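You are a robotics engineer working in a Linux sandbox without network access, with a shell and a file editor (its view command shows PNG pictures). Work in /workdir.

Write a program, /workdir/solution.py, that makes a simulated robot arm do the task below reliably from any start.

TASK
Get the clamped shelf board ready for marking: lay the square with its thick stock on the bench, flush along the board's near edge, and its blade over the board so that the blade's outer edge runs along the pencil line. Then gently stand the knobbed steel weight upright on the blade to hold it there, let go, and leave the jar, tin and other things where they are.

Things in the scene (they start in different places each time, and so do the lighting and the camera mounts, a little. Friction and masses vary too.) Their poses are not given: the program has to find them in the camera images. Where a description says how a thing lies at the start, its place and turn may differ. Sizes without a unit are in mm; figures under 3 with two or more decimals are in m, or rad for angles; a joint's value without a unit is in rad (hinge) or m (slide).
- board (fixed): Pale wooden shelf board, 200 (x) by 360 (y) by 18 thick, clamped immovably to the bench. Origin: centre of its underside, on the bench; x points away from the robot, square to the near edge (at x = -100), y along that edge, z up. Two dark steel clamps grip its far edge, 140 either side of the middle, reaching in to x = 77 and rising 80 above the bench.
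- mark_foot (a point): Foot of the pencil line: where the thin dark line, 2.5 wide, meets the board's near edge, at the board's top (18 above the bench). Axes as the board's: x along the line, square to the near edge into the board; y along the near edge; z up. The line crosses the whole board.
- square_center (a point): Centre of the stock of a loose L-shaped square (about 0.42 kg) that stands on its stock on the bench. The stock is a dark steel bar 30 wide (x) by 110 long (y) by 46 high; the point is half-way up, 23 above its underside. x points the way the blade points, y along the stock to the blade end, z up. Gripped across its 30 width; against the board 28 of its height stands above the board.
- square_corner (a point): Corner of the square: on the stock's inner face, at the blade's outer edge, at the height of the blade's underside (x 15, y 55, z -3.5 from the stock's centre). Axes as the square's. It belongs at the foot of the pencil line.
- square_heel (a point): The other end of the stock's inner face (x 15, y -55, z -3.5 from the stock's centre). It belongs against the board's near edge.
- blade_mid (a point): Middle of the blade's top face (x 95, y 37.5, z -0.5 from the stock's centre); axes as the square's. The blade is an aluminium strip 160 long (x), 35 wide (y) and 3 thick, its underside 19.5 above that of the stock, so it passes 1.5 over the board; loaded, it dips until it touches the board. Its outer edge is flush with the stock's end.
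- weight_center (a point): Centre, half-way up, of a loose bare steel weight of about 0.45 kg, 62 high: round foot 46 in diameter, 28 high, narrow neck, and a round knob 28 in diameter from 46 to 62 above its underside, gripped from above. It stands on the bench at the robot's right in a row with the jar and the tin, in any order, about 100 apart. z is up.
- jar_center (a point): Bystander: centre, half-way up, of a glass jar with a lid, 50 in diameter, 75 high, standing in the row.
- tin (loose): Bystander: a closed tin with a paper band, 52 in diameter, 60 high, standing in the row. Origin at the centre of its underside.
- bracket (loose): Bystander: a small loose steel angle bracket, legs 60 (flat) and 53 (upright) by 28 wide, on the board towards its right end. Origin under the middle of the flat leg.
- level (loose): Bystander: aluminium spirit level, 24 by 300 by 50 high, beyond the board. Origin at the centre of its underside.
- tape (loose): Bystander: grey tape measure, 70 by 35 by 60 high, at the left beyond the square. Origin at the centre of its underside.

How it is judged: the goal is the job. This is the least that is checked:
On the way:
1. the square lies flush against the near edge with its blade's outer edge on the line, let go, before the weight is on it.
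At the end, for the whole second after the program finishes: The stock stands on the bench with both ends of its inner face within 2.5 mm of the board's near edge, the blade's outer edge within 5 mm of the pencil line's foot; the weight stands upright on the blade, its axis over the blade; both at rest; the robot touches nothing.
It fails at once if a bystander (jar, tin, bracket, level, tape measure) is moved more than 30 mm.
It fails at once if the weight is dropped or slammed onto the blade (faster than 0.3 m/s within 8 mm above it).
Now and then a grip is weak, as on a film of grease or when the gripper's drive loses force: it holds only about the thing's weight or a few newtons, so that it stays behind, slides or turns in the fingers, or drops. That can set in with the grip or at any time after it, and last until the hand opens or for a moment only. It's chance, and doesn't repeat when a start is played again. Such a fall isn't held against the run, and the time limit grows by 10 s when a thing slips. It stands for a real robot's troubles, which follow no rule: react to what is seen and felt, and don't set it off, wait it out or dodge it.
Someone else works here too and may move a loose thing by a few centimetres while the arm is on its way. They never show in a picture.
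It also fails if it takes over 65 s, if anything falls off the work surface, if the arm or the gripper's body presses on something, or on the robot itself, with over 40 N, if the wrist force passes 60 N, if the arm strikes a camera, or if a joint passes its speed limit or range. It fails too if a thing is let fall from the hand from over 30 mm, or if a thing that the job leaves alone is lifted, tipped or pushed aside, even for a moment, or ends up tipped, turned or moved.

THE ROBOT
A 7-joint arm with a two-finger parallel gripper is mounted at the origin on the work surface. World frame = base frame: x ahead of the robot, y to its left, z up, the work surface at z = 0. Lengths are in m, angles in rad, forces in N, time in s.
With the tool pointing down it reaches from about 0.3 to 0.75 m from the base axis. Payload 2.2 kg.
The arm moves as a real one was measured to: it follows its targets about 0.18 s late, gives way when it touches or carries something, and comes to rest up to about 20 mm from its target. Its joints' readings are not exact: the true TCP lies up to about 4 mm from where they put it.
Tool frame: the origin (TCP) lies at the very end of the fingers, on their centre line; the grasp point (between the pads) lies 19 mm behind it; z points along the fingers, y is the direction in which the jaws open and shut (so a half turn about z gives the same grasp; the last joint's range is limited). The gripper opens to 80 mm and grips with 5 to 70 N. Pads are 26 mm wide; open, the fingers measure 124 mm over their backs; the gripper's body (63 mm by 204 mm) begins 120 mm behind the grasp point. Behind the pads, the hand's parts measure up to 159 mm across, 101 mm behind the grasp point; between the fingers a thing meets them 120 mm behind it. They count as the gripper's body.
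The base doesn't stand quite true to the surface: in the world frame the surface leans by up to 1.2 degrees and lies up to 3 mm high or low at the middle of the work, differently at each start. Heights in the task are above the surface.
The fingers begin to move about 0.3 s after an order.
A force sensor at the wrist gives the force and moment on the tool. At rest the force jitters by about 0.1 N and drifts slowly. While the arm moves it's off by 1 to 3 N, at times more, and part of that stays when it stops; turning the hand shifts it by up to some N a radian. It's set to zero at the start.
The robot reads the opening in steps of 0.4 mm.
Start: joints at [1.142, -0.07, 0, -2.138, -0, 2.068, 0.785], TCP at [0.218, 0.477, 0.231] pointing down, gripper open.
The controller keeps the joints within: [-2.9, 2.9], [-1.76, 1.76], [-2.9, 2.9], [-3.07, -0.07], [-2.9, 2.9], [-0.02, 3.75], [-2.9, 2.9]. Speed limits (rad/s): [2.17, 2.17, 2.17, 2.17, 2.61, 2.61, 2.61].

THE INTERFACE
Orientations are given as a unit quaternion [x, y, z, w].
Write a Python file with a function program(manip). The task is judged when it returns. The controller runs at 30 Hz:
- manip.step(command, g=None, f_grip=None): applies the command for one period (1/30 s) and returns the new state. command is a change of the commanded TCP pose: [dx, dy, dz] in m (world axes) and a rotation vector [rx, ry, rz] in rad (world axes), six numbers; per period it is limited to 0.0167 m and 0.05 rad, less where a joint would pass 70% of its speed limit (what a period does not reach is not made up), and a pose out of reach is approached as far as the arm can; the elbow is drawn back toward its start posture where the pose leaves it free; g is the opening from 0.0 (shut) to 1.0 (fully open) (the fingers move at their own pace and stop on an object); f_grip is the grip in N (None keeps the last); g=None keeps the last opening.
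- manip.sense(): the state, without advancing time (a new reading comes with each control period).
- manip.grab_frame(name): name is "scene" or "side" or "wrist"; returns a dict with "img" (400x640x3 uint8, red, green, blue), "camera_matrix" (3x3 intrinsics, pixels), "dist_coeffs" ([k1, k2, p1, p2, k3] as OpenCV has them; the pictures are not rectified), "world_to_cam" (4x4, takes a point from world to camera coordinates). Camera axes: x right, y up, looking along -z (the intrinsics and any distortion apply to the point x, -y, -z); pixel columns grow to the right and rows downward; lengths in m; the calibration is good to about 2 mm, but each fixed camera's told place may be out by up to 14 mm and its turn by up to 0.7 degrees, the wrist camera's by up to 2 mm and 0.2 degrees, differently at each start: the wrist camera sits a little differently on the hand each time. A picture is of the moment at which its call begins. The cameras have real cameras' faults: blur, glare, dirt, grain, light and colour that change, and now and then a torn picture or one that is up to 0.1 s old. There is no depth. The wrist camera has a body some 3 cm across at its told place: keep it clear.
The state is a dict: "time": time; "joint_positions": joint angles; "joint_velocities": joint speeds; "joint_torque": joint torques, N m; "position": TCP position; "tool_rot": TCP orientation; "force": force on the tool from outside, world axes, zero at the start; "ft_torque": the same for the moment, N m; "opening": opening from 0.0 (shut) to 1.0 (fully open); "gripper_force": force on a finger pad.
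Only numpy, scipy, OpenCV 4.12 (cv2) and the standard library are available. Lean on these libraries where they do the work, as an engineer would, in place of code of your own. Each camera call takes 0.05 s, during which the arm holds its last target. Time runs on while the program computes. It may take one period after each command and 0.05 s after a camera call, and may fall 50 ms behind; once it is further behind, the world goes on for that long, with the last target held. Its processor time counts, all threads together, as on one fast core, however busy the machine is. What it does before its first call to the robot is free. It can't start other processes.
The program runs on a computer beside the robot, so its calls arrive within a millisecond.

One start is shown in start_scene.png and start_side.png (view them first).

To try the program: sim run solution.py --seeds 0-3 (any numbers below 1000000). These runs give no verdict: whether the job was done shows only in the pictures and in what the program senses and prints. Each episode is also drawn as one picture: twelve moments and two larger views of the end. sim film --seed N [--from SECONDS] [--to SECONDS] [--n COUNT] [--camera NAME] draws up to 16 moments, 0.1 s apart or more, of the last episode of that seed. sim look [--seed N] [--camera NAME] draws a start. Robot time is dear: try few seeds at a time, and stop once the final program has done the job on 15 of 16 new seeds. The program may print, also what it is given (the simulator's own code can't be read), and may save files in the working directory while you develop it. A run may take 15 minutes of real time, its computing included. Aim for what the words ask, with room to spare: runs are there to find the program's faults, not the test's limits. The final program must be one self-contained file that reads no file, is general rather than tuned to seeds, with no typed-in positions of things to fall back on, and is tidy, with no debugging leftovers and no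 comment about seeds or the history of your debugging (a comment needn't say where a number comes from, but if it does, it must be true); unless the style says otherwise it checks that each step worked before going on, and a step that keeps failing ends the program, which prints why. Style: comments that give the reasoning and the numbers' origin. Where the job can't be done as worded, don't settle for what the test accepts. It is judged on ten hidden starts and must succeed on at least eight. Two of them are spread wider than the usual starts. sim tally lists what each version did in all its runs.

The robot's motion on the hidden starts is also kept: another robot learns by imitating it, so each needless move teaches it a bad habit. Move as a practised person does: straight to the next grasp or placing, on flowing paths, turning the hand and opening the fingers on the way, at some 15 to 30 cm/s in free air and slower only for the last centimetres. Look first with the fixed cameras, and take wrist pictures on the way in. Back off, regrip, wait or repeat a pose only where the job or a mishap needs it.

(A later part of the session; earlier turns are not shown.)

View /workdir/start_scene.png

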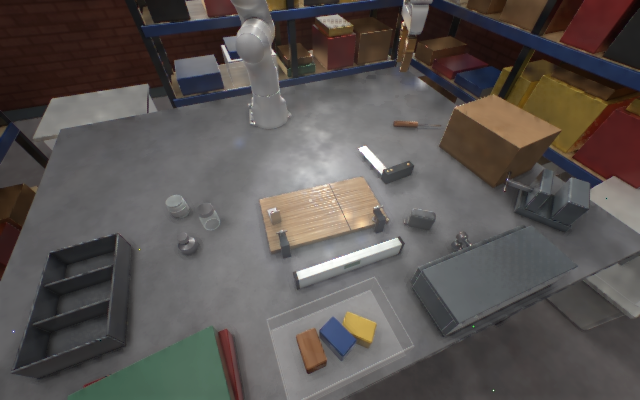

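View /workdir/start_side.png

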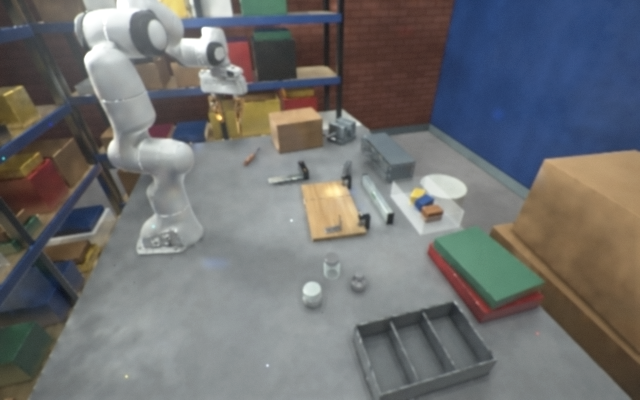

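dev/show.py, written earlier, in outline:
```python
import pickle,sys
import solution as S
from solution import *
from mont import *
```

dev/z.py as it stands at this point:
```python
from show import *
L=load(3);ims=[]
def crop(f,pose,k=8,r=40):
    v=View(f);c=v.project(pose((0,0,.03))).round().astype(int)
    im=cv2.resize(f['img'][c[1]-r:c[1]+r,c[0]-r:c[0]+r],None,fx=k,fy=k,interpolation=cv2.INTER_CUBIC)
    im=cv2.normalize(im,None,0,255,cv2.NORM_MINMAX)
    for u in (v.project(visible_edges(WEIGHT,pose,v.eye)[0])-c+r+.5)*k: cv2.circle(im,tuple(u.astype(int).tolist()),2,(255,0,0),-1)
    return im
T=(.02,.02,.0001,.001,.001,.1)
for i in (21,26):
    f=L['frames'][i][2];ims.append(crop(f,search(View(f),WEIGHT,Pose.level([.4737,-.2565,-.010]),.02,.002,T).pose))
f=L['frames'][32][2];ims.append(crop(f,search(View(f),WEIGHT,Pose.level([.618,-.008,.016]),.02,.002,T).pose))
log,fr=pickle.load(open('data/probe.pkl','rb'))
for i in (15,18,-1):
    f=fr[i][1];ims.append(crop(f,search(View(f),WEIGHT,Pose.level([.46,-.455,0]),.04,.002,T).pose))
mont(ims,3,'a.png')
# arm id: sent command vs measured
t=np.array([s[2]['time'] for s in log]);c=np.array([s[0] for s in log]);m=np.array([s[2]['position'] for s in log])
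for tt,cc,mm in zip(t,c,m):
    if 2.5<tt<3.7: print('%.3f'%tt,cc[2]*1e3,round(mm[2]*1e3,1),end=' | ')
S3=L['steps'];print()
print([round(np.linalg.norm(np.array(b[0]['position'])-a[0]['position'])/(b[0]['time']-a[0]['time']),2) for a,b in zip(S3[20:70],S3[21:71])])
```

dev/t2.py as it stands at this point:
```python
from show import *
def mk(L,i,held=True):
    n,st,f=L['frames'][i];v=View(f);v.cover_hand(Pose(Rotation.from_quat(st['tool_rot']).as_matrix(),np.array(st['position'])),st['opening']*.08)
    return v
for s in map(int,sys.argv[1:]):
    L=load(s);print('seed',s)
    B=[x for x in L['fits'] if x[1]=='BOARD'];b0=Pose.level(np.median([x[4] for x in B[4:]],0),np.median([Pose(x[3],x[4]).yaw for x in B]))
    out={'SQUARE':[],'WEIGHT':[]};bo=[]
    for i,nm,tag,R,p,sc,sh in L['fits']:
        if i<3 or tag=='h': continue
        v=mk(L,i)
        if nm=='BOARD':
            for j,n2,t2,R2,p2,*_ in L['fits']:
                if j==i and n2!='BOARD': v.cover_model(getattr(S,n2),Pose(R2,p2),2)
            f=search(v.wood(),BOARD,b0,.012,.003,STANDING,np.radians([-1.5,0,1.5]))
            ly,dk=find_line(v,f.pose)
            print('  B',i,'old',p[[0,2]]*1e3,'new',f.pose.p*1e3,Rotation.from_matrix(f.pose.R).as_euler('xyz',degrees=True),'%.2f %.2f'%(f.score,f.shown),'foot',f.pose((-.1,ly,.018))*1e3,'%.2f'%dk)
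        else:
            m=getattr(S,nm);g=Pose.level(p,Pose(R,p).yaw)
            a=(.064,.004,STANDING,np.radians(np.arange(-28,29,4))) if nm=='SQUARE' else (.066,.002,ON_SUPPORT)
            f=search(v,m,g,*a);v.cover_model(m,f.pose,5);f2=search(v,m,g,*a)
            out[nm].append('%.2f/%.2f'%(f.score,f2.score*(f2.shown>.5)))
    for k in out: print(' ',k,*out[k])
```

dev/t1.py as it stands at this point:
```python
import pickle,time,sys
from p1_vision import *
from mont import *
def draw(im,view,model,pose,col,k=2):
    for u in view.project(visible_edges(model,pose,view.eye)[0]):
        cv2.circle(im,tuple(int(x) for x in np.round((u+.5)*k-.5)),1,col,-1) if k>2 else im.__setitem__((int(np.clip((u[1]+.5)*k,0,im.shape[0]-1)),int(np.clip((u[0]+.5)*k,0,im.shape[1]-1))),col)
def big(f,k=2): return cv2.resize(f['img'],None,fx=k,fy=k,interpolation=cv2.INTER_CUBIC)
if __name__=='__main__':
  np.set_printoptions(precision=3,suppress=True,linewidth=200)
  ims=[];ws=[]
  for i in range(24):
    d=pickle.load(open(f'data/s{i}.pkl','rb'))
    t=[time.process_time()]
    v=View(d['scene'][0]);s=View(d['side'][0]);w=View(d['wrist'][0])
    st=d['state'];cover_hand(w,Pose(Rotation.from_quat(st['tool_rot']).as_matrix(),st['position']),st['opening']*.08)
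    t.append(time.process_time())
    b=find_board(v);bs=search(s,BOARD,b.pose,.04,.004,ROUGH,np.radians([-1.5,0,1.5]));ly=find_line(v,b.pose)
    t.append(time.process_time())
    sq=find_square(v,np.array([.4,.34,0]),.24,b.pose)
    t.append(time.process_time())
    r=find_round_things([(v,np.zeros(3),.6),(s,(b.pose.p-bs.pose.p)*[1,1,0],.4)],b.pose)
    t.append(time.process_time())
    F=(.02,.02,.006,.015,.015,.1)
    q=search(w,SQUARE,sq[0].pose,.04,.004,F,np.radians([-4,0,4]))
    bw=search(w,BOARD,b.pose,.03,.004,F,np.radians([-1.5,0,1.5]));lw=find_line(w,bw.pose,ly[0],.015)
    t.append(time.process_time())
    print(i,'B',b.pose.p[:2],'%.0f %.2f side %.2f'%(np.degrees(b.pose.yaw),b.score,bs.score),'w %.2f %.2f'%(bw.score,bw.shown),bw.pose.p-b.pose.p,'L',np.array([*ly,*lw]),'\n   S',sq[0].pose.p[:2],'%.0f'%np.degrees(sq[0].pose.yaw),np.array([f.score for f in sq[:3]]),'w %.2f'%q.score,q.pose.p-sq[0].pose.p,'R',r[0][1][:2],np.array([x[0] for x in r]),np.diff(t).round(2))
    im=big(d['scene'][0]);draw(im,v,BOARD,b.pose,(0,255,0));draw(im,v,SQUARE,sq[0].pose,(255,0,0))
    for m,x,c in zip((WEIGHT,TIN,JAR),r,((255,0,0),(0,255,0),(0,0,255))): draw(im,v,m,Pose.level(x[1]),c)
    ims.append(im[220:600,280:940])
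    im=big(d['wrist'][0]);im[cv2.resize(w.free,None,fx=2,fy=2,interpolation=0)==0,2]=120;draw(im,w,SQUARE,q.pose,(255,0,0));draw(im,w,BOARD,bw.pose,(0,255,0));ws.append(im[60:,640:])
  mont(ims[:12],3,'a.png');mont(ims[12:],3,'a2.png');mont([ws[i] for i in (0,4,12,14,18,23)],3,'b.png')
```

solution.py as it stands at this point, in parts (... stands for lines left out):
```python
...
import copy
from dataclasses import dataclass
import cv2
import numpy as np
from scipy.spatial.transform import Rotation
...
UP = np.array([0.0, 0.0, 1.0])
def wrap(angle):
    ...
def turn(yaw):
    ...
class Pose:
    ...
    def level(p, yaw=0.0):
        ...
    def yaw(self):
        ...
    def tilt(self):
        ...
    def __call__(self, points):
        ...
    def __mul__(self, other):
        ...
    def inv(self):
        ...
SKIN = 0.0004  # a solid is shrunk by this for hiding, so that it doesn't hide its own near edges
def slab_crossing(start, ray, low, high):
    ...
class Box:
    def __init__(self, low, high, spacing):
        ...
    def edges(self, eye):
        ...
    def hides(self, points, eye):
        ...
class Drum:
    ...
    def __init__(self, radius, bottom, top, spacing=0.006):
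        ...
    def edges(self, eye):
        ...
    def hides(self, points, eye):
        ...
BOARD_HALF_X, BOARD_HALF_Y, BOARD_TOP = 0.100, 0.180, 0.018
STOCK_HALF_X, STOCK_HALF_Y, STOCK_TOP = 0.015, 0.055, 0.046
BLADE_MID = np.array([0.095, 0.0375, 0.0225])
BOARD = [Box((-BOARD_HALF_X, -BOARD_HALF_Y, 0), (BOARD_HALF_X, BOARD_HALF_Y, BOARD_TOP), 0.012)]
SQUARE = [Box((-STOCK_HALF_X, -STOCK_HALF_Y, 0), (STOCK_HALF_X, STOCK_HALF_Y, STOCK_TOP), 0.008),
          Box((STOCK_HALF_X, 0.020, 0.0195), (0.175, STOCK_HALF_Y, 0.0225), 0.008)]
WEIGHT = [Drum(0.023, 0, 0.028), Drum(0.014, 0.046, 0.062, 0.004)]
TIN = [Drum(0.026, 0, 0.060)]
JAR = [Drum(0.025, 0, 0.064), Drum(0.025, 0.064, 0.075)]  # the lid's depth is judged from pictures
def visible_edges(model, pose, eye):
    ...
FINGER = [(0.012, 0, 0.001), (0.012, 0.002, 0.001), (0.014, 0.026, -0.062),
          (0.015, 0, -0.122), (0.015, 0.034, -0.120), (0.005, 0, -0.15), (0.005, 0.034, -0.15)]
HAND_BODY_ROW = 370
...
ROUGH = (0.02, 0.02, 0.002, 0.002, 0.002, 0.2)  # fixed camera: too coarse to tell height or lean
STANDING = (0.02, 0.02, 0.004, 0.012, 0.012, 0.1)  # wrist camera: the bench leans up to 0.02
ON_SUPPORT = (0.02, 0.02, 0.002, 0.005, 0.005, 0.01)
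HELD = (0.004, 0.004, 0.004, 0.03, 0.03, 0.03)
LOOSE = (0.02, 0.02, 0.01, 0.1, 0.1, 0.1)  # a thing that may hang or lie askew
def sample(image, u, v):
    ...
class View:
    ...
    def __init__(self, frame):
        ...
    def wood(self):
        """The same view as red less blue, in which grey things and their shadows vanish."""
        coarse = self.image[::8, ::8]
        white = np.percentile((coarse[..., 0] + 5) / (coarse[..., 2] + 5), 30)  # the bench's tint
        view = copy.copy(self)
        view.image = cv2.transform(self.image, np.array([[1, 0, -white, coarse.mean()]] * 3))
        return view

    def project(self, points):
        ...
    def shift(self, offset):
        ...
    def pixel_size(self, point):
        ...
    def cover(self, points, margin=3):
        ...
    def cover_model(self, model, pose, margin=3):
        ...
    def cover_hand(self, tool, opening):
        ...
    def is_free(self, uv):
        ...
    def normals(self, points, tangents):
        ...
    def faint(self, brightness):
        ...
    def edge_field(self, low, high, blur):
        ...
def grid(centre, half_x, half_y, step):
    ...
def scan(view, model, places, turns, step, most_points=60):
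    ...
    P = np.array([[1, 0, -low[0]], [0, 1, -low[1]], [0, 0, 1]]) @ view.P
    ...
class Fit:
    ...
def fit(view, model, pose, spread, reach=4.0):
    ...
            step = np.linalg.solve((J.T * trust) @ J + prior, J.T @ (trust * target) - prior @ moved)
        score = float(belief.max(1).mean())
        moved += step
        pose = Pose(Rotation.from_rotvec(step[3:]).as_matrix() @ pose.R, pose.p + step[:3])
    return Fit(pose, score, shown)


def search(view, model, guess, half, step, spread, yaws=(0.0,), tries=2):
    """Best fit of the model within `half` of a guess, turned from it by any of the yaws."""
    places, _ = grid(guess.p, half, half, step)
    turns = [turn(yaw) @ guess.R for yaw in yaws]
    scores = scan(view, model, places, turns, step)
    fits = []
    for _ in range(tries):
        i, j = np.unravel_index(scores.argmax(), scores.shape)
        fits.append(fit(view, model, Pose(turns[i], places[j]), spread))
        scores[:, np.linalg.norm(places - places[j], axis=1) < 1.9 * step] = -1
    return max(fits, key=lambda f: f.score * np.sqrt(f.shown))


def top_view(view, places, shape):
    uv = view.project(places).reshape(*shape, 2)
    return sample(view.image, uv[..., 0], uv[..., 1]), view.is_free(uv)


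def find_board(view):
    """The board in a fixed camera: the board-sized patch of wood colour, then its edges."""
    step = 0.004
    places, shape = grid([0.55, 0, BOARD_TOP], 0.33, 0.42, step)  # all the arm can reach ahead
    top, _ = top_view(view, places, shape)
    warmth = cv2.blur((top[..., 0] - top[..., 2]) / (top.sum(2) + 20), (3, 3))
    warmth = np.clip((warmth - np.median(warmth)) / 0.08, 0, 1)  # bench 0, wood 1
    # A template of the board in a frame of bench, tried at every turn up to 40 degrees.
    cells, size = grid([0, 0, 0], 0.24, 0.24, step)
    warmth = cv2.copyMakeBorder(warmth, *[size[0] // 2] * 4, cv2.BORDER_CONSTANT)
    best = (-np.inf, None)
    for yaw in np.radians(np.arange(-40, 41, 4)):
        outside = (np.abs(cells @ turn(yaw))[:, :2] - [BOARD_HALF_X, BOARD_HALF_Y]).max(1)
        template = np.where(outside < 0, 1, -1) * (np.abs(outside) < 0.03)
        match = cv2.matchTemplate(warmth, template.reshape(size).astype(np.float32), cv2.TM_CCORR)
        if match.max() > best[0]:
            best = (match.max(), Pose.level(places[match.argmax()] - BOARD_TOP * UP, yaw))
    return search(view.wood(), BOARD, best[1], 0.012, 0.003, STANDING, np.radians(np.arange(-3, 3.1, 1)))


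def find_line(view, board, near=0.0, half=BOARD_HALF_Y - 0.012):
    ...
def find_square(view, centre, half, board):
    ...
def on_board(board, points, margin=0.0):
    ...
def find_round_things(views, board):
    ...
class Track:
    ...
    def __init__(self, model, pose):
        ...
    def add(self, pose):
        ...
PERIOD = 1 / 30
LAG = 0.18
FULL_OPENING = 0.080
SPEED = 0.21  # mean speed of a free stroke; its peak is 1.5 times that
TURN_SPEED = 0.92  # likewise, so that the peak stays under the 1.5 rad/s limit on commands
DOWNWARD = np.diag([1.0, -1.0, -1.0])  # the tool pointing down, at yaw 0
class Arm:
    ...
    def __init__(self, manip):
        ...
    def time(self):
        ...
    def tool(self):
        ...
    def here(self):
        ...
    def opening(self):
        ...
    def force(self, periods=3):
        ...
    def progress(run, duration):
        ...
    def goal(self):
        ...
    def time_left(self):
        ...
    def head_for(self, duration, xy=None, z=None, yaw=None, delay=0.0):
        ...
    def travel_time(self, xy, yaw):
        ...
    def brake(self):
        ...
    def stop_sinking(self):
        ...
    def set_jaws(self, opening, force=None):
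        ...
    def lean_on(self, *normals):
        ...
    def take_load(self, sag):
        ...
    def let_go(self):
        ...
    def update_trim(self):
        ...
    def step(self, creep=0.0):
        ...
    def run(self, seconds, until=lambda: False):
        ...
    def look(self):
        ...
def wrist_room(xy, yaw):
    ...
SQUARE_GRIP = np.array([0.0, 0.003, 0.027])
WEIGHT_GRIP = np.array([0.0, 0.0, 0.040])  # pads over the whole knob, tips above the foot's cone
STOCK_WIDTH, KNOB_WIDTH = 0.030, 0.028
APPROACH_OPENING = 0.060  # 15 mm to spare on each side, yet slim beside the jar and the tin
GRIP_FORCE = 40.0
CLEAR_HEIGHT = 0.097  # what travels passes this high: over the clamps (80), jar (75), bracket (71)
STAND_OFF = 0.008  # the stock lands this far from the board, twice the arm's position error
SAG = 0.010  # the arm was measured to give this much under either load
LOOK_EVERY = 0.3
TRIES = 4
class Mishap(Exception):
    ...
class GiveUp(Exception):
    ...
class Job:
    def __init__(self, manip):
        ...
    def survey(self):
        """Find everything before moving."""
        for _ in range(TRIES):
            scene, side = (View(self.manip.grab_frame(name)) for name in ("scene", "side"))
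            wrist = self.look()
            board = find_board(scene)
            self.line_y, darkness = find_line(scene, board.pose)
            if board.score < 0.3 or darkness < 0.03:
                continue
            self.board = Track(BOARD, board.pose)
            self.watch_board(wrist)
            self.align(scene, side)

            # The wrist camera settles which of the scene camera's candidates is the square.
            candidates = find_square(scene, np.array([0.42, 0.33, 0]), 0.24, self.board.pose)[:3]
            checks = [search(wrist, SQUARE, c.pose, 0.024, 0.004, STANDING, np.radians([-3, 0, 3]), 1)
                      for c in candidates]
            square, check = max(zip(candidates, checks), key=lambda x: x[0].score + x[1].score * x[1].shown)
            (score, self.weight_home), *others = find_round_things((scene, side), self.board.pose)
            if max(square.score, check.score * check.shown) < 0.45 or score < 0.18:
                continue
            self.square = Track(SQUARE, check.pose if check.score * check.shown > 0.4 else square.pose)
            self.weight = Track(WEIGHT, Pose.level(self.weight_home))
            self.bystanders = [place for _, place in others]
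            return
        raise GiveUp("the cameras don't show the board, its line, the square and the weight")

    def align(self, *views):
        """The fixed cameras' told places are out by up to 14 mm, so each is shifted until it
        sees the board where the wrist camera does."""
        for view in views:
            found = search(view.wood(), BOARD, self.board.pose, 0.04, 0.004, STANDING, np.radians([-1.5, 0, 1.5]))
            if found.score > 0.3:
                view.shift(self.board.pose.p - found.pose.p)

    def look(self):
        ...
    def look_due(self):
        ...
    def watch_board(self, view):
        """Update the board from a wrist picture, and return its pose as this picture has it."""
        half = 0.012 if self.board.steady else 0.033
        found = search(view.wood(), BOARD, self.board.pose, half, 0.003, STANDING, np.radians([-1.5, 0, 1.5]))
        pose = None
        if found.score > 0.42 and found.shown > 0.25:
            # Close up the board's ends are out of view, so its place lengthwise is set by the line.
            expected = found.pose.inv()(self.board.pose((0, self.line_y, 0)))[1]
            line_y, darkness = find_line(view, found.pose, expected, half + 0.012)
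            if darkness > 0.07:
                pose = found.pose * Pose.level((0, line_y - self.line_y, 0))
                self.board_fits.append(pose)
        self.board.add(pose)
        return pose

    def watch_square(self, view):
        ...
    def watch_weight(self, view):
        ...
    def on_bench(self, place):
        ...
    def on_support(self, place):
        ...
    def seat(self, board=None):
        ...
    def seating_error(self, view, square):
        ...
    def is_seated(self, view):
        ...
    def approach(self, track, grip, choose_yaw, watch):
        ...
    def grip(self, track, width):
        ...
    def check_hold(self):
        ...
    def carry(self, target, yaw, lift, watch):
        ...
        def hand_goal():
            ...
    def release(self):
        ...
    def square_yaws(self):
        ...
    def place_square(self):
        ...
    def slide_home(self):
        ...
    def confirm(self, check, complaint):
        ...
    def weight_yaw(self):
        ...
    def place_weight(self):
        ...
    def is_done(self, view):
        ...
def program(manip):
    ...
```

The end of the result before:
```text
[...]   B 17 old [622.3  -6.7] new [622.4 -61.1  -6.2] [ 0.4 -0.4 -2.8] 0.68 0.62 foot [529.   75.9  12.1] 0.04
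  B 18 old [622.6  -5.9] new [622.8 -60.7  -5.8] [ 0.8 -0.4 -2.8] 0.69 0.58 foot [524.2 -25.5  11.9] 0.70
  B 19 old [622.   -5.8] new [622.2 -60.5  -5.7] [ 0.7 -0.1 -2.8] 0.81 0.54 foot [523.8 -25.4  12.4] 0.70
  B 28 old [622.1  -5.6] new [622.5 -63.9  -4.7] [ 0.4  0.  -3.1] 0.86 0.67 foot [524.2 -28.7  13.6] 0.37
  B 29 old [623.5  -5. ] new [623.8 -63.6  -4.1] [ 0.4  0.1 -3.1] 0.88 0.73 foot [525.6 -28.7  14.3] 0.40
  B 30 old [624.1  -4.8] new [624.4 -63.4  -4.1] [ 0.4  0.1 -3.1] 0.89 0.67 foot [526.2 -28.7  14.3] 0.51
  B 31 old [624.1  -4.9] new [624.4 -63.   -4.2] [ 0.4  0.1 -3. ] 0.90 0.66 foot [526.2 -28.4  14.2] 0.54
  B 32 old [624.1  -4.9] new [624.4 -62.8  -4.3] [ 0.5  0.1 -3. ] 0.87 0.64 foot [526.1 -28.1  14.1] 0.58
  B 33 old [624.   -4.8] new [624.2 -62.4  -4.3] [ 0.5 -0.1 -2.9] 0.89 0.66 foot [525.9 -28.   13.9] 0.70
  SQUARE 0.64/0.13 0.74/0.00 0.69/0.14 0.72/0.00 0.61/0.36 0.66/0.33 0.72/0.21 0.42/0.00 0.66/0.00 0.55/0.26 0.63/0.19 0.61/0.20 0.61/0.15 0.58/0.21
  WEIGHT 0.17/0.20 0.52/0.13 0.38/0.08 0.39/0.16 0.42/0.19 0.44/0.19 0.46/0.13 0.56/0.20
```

```bash
cd /workdir/dev; cat > z.py <<'E'
from show import *
ims=[]
for s,i in ((0,18),(0,19),(4,16)):
    L=load(s);v=View(L['frames'][i][2]);w=v.wood()
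    ims+=[L['frames'][i][2]['img'],cv2.normalize(w.image,None,0,255,cv2.NORM_MINMAX).astype(np.uint8)]
    if s==0: print(v.grain,v.image[120,305:335].round().T,w.image[120,305:335,0].round())
mont(ims[::2]+ims[1::2],3,'a.png')
E
python3 z.py
```

View /workdir/dev/a.png

```text
0.9672622680664062 [[203. 204. 204. 204. 205. 203. 203. 204. 205. 204. 203. 202. 200. 199. 198. 197. 195. 190. 181. 176. 173. 168. 160. 151. 142. 133. 124. 119. 126. 154.]
 [207. 210. 208. 208. 209. 210. 211. 210. 210. 209. 209. 206. 204. 202. 202. 203. 201. 196. 187. 179. 174. 169. 163. 156. 144. 129. 119. 118. 121. 134.]
 [210. 211. 212. 211. 210. 210. 210. 210. 208. 206. 207. 209. 205. 205. 205. 202. 200. 196. 188. 180. 176. 171. 163. 156. 144. 131. 119. 114. 112. 119.]] [181. 181. 181. 182. 182. 181. 181. 183. 185. 187. 184. 181. 183. 182. 181. 183. 182. 181. 181. 182. 184. 184. 184. 182. 184. 188. 190. 191. 200. 220.]
0.9830436706542969 [[188. 187. 189. 188. 185. 181. 174. 169. 165. 163. 159. 156. 151. 144. 137. 131. 122. 113. 111. 117. 145. 197. 239. 254. 255. 255. 255. 255. 255. 255.]
 [195. 192. 193. 194. 191. 187. 179. 172. 169. 165. 162. 159. 155. 149. 142. 134. 124. 116. 112. 113. 130. 165. 202. 224. 231. 230. 227. 226. 230. 235.]
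 [196. 195. 194. 195. 194. 188. 180. 172. 168. 164. 161. 158. 153. 147. 140. 131. 122. 115. 110. 109. 116. 137. 163. 178. 186. 188. 185. 182. 181. 183.]] [179. 179. 182. 180. 178. 179. 180. 182. 183. 184. 184. 184. 183. 182. 181. 184. 184. 183. 185. 191. 213. 244. 262. 262. 255. 253. 256. 259. 260. 258.]
```

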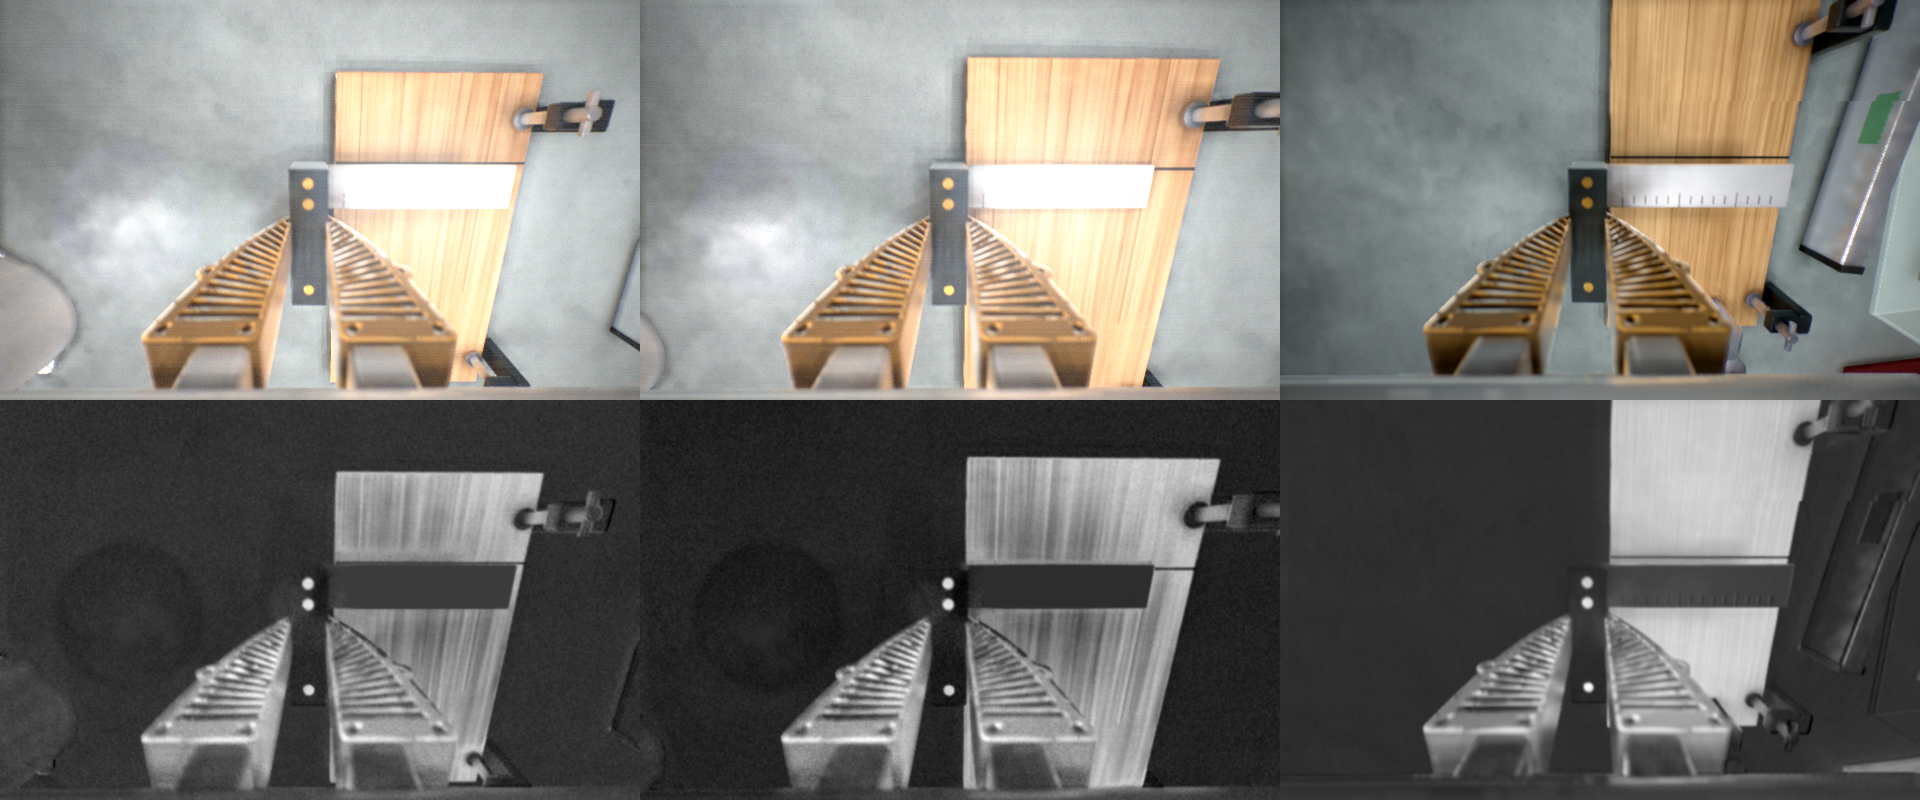

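```bash
cd /workdir/dev; python3 - <<'E'
s=open('p1_vision.py').read()
s=s.replace('''coarse.mean()]] * 3))
''','''coarse.mean()]] * 3))
        # The wood's own grain is faint beside the step from bench to wood.
        view.grain = max(1.4 * self.grain, 0.05 * np.ptp(np.percentile(view.image[::8, ::8, 0], [30, 98])))
''')
a=s.index('def search(');b=s.index('def top_view')
s=s[:a]+'''def search(view, model, guess, half, step, spread, yaws=(0.0,), heights=(0.0,)):
    """Best fit of the model within `half` of a guess, turned and raised by any of the amounts."""
    turns = [turn(yaw) @ guess.R for yaw in yaws]
    fits = []
    for height in heights:
        places, _ = grid(guess.p + height * UP, half, half, step)
        scores = scan(view, model, places, turns, step)
        for _ in range(2 if len(heights) == 1 else 1):  # the runner-up may yet fit better
            i, j = np.unravel_index(scores.argmax(), scores.shape)
            fits.append(fit(view, model, Pose(turns[i], places[j]), spread))
            scores[:, np.linalg.norm(places - places[j], axis=1) < 1.9 * step] = -1
    return max(fits, key=lambda f: f.score * np.sqrt(f.shown))


def search_board(view, guess, half):
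    """The bench may lie several mm high or low, which close up changes the board's apparent size."""
    return search(view.wood(), BOARD, guess, half, 0.003, STANDING, np.radians([-1.5, 0, 1.5]), (-0.007, 0, 0.007))


'''+s[b:]
s=s.replace("return search(view.wood(), BOARD, best[1], 0.012, 0.003, STANDING, np.radians(np.arange(-3, 3.1, 1)))","return search_board(view, best[1], 0.015)")
open('p1_vision.py','w').write(s)
s=open('p3_task.py').read()
s=s.replace("search(view.wood(), BOARD, self.board.pose, 0.04, 0.004, STANDING, np.radians([-1.5, 0, 1.5]))","search_board(view, self.board.pose, 0.045)")
s=s.replace("search(view.wood(), BOARD, self.board.pose, half, 0.003, STANDING, np.radians([-1.5, 0, 1.5]))","search_board(view, self.board.pose, half)")
s=s.replace("np.radians([-3, 0, 3]), 1)","np.radians([-3, 0, 3]))")
open('p3_task.py','w').write(s)
s=open('t2.py').read()
s=s.replace("search(v.wood(),BOARD,b0,.012,.003,STANDING,np.radians([-1.5,0,1.5]))","search_board(v,b0,.012)")
open('t2.py','w').write(s)
E
cat p1_vision.py p2_motion.py p3_task.py > ../solution.py; python3 t2.py 0 4 | grep -v -e SQ -e WE
cat > t3.py <<'E'
from show import *
import time
class M:
    def __init__(s,d): s.d=d
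    def sense(s): return s.d['state']
    def grab_frame(s,n): return s.d[n][0]
for i in range(24):
    d=pickle.load(open(f'data/s{i}.pkl','rb'));j=Job(M(d));t=time.process_time();j.survey();t=time.process_time()-t
    b=j.board_fits
    print(i,'%.2f'%t,j.board.pose.p*1e3,len(b),b and Rotation.from_matrix(b[0].R).as_euler('xyz',degrees=True),'%.1f'%(j.line_y*1e3),j.square.pose.p*1e3,'%.0f'%np.degrees(j.square.pose.yaw),j.weight.pose.p*1e3,np.degrees(j.square_yaws()))
E
python3 t3.py
```

```text
seed 0
  B 13 old [516.3  11.1] new [523.    6.6   2.2] [-0.4  0.  -7.8] 0.49 0.33 foot [437.3 117.6  19.6] 0.14
  B 14 old [513.5  10.2] new [520.9  11.1   2.6] [-0.   0.  -7.3] 0.88 0.15 foot [433.8 118.2  20.5] 0.14
  B 15 old [517.4   3.4] new [518.2   8.8   2.8] [-0.  -0.2 -7.4] 0.76 0.44 foot [ 401.2 -114.7   20.6] 0.07
  B 16 old [511.2   9.5] new [517.7   9.1   2.1] [-0.1 -0.2 -7.4] 0.73 0.48 foot [ 400.7 -114.4   20. ] 0.03
  B 17 old [511.    8.8] new [517.3   9.2   2.3] [-0.2 -0.3 -7.5] 0.72 0.48 foot [ 400.2 -113.7   20.2] 0.04
  B 18 old [512.    7.5] new [517.4   9.5   2. ] [-0.3 -0.2 -7.5] 0.75 0.49 foot [431.1 120.4  19.1] 0.03
  B 19 old [505.3  13.3] new [517.2  10.3   1.8] [-0.1 -0.  -7.4] 0.81 0.53 foot [430.8 121.   19.7] 0.42
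  B 20 old [505.5  13.2] new [517.2  10.1   1.8] [ 0.  -0.  -7.4] 0.83 0.53 foot [430.8 120.8  19.9] 0.48
  B 21 old [506.3  12.6] new [516.4   9.8   3. ] [-0.   0.7 -7.3] 0.84 0.53 foot [430.1 120.5  22.1] 0.41
seed 4
  B 11 old [605.5   1.3] new [605.4 -19.6   1. ] [-0.8  0.5 -6.2] 0.64 0.90 foot [509.3  19.6  19.4] 0.39
  B 12 old [603.8  -0.5] new [603.6 -19.8   0.1] [-0.8  0.5 -6.3] 0.76 0.58 foot [507.4  19.6  18.5] 0.37
  B 13 old [599.4   1.6] new [601.9 -19.6  -1.8] [-0.9  0.1 -6.3] 0.75 0.56 foot [ 487.2 -147.8   18.5] 0.02
  B 14 old [597.7   0.9] new [600.8 -19.4  -2. ] [-0.8  0.2 -6.3] 0.74 0.52 foot [504.5  19.7  15.8] 0.54
  B 15 old [601.7  -4.7] new [601.4 -21.6  -4.2] [-0.5 -0.4 -6. ] 0.70 0.45 foot [505.   19.2  12.9] 0.57
  B 16 old [595.4   0.2] new [601.4 -23.5  -6.9] [ 0.3 -0.5 -5.8] 0.63 0.43 foot [505.1  19.1  10.4] 0.63
  B 17 old [596.6   1.4] new [601.5 -21.5  -4.8] [-0.5 -0.7 -5.9] 0.66 0.45 foot [505.   20.   11.6] 0.69
  B 18 old [601.6  -3.9] new [601.4 -18.   -3.9] [-0.7 -0.8 -6.2] 0.76 0.51 foot [504.8  21.2  12.4] 0.63
  B 19 old [600.   -2.4] new [600.  -21.6  -2.8] [-0.8 -0.3 -6.2] 0.82 0.50 foot [504.   21.2  14.3] 0.63
  B 28 old [596.8  -1.2] new [596.9 -23.3  -0.3] [-0.4  0.1 -6.3] 0.80 0.40 foot [500.6  15.4  17.7] 0.39
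  B 29 old [598.4  -1.9] new [598.6 -23.   -1.1] [-0.6  0.  -6.4] 0.83 0.45 foot [502.4  17.2  16.6] 0.39
  B 30 old [599.9  -1.5] new [600.  -22.6  -1.1] [-0.6  0.4 -6.4] 0.82 0.63 foot [504.1  17.9  17.4] 0.37
  B 31 old [600.6  -1.2] new [600.7 -22.3  -0.9] [-0.7  0.4 -6.4] 0.83 0.63 foot [504.7  18.1  17.5] 0.45
  B 32 old [600.5  -1.4] new [600.5 -21.9  -0.9] [-0.8  0.3 -6.4] 0.82 0.62 foot [504.6  18.6  17.3] 0.49
  B 33 old [600.7  -1.1] new [600.6 -21.5  -0.7] [-0.8  0.5 -6.4] 0.82 0.61 foot [504.7  18.9  17.7] 0.50
  B 34 old [600.8  -1.2] new [600.8 -21.1  -1. ] [-0.7  0.7 -6.3] 0.84 0.67 foot [504.8  19.   17.9] 0.56
0 1.55 [526.3   9.8   5. ] 1 [ 0.2  0.1 -7.6] 99.5 [411.8 340.4   8. ] -15 [ 464. -453.    0.] [75.3 82.4]
1 1.76 [567.4 -68.9 -10.1] 1 [-0.1  0.6  8.7] 34.3 [555.  389.2  -0.4] -154 [ 485. -336.    0.] [-63.7  98.7]
2 1.79 [584.6  56.7   1.5] 1 [ 0.3 -0.7 -6.5] 74.8 [424.7 467.1   4.4] -64 [ 542. -453.    0.] [25.8 83.5]
3 1.90 [643.6 -19.7   4.9] 1 [-0.7 -0.6  1.6] 35.7 [522.6 292.1  -0.9] 116 [ 485. -252.    0.] [ 25.6 -88.4]
4 1.88 [626.5 -63.4   1.5] 0 [] 29.7 [482.7 352.7   1.4] -164 [ 581. -330.    0.] [105.7 -93.1]
5 2.24 [611.8 -16.1   4.8] 1 [-0.8  0.6 -6.4] 29.5 [467.2 391.    2.9] -81 [ 650. -267.    0.] [ 9.1 83.6]
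6 1.84 [602.9 -57.    1.2] 1 [ 0.2 -0.1 -0.8] 62.6 [542.6 393.1   1.8] -59 [ 524. -474.    0.] [31.2 89.2]
7 1.90 [580.8 -22.   12. ] 1 [-0.   0.1 -4.6] 93.4 [491.7 479.3   5.8] -123 [ 644. -312.    0.] [-33.3  85.4]
8 1.88 [600.4  32.2   1.9] 1 [-0.6 -0.1  5.5] 31.7 [427.1 312.   -1.6] 4 [ 491. -342.    0.] [94.4 95.5]
9 1.93 [612.4  45.7   1.8] 1 [-0.5  0.5  5.5] 100.2 [563.5 366.9  -3.5] 83 [ 530. -270.    0.] [173.5  95.5]
10 2.28 [565.3  19.    0.2] 1 [ 0.2  0.4 -5.2] -2.5 [483.8 350.4   2.1] 76 [ 515. -321.    0.] [165.7  84.8]
11 1.87 [580.7  22.5  -1.6] 1 [-0.5 -1.1 -7.2] 101.1 [421.6 372.6  -3. ] -138 [ 527. -267.    0.] [-48.   82.8]
12 3.14 [628.4 -88.1  -8.3] 0 [] 10.4 [490.4 287.7  -2.4] -11 [ 539. -405.    0.] [79.1 84.2]
13 2.31 [ 614.4 -112.7    2. ] 1 [ 0.1  0.1 -3.4] 103.5 [418.6 290.6   3. ] 33 [ 581. -438.    0.] [123.4  86.6]
14 1.87 [553.7  76.8   0.6] 1 [-0.7 -0.4  7. ] 51.1 [479.6 358.7  -3. ] -76 [ 440. -336.    0.] [14.4 97. ]
15 1.94 [611.3  16.1   2. ] 1 [ 0.3 -0.2 -7.2] -1.5 [473.2 471.6   2.3] -168 [ 410. -336.    0.] [101.6 -97.2]
16 1.82 [ 644.1 -101.9   -9.3] 0 [] -17.3 [440.6 390.2  -1.2] -19 [ 374. -369.    0.] [70.9 87.3]
17 1.82 [669.8  24.1  -1.1] 1 [ 0.1  0.1 -2.2] 29.9 [446.9 392.1   6. ] -72 [ 572. -426.    0.] [18.1 87.8]
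18 1.77 [567.1 -44.6   3.2] 1 [ 0.2 -1.5 -6.4] 53.6 [568.1 288.7   1.6] -170 [ 455. -300.    0.] [100.2 -96.4]
19 1.82 [606.5 -69.3  -1.2] 1 [ 0.6 -1.2 -6.7] 73.3 [507.  351.7   3. ] 32 [ 482. -465.    0.] [121.9  83.3]
20 2.62 [523.6   7.1   1.5] 1 [-0.4  0.3 -5.7] 108.3 [501.4 482.9  -1.6] -132 [ 479. -255.    0.] [-41.5  84.3]
21 2.82 [651.4  19.    1. ] 1 [-0.8 -0.5  1.3] -10.6 [555.4 313.   -1.3] 57 [ 590. -390.    0.] [146.7  91.3]
22 2.74 [ 546.3 -176.5   -7.7] 1 [-0.3  0.2  3.3] 108.5 [449.6 286.   -3.8] 70 [ 437. -438.    0.] [159.6  93.3]
23 3.01 [569.8  57.9   6.6] 1 [-0.9 -0.8 -6. ] 91.6 [404.6 285.8   1.1] 2 [ 404. -378.    0.] [92.4 84. ]
```

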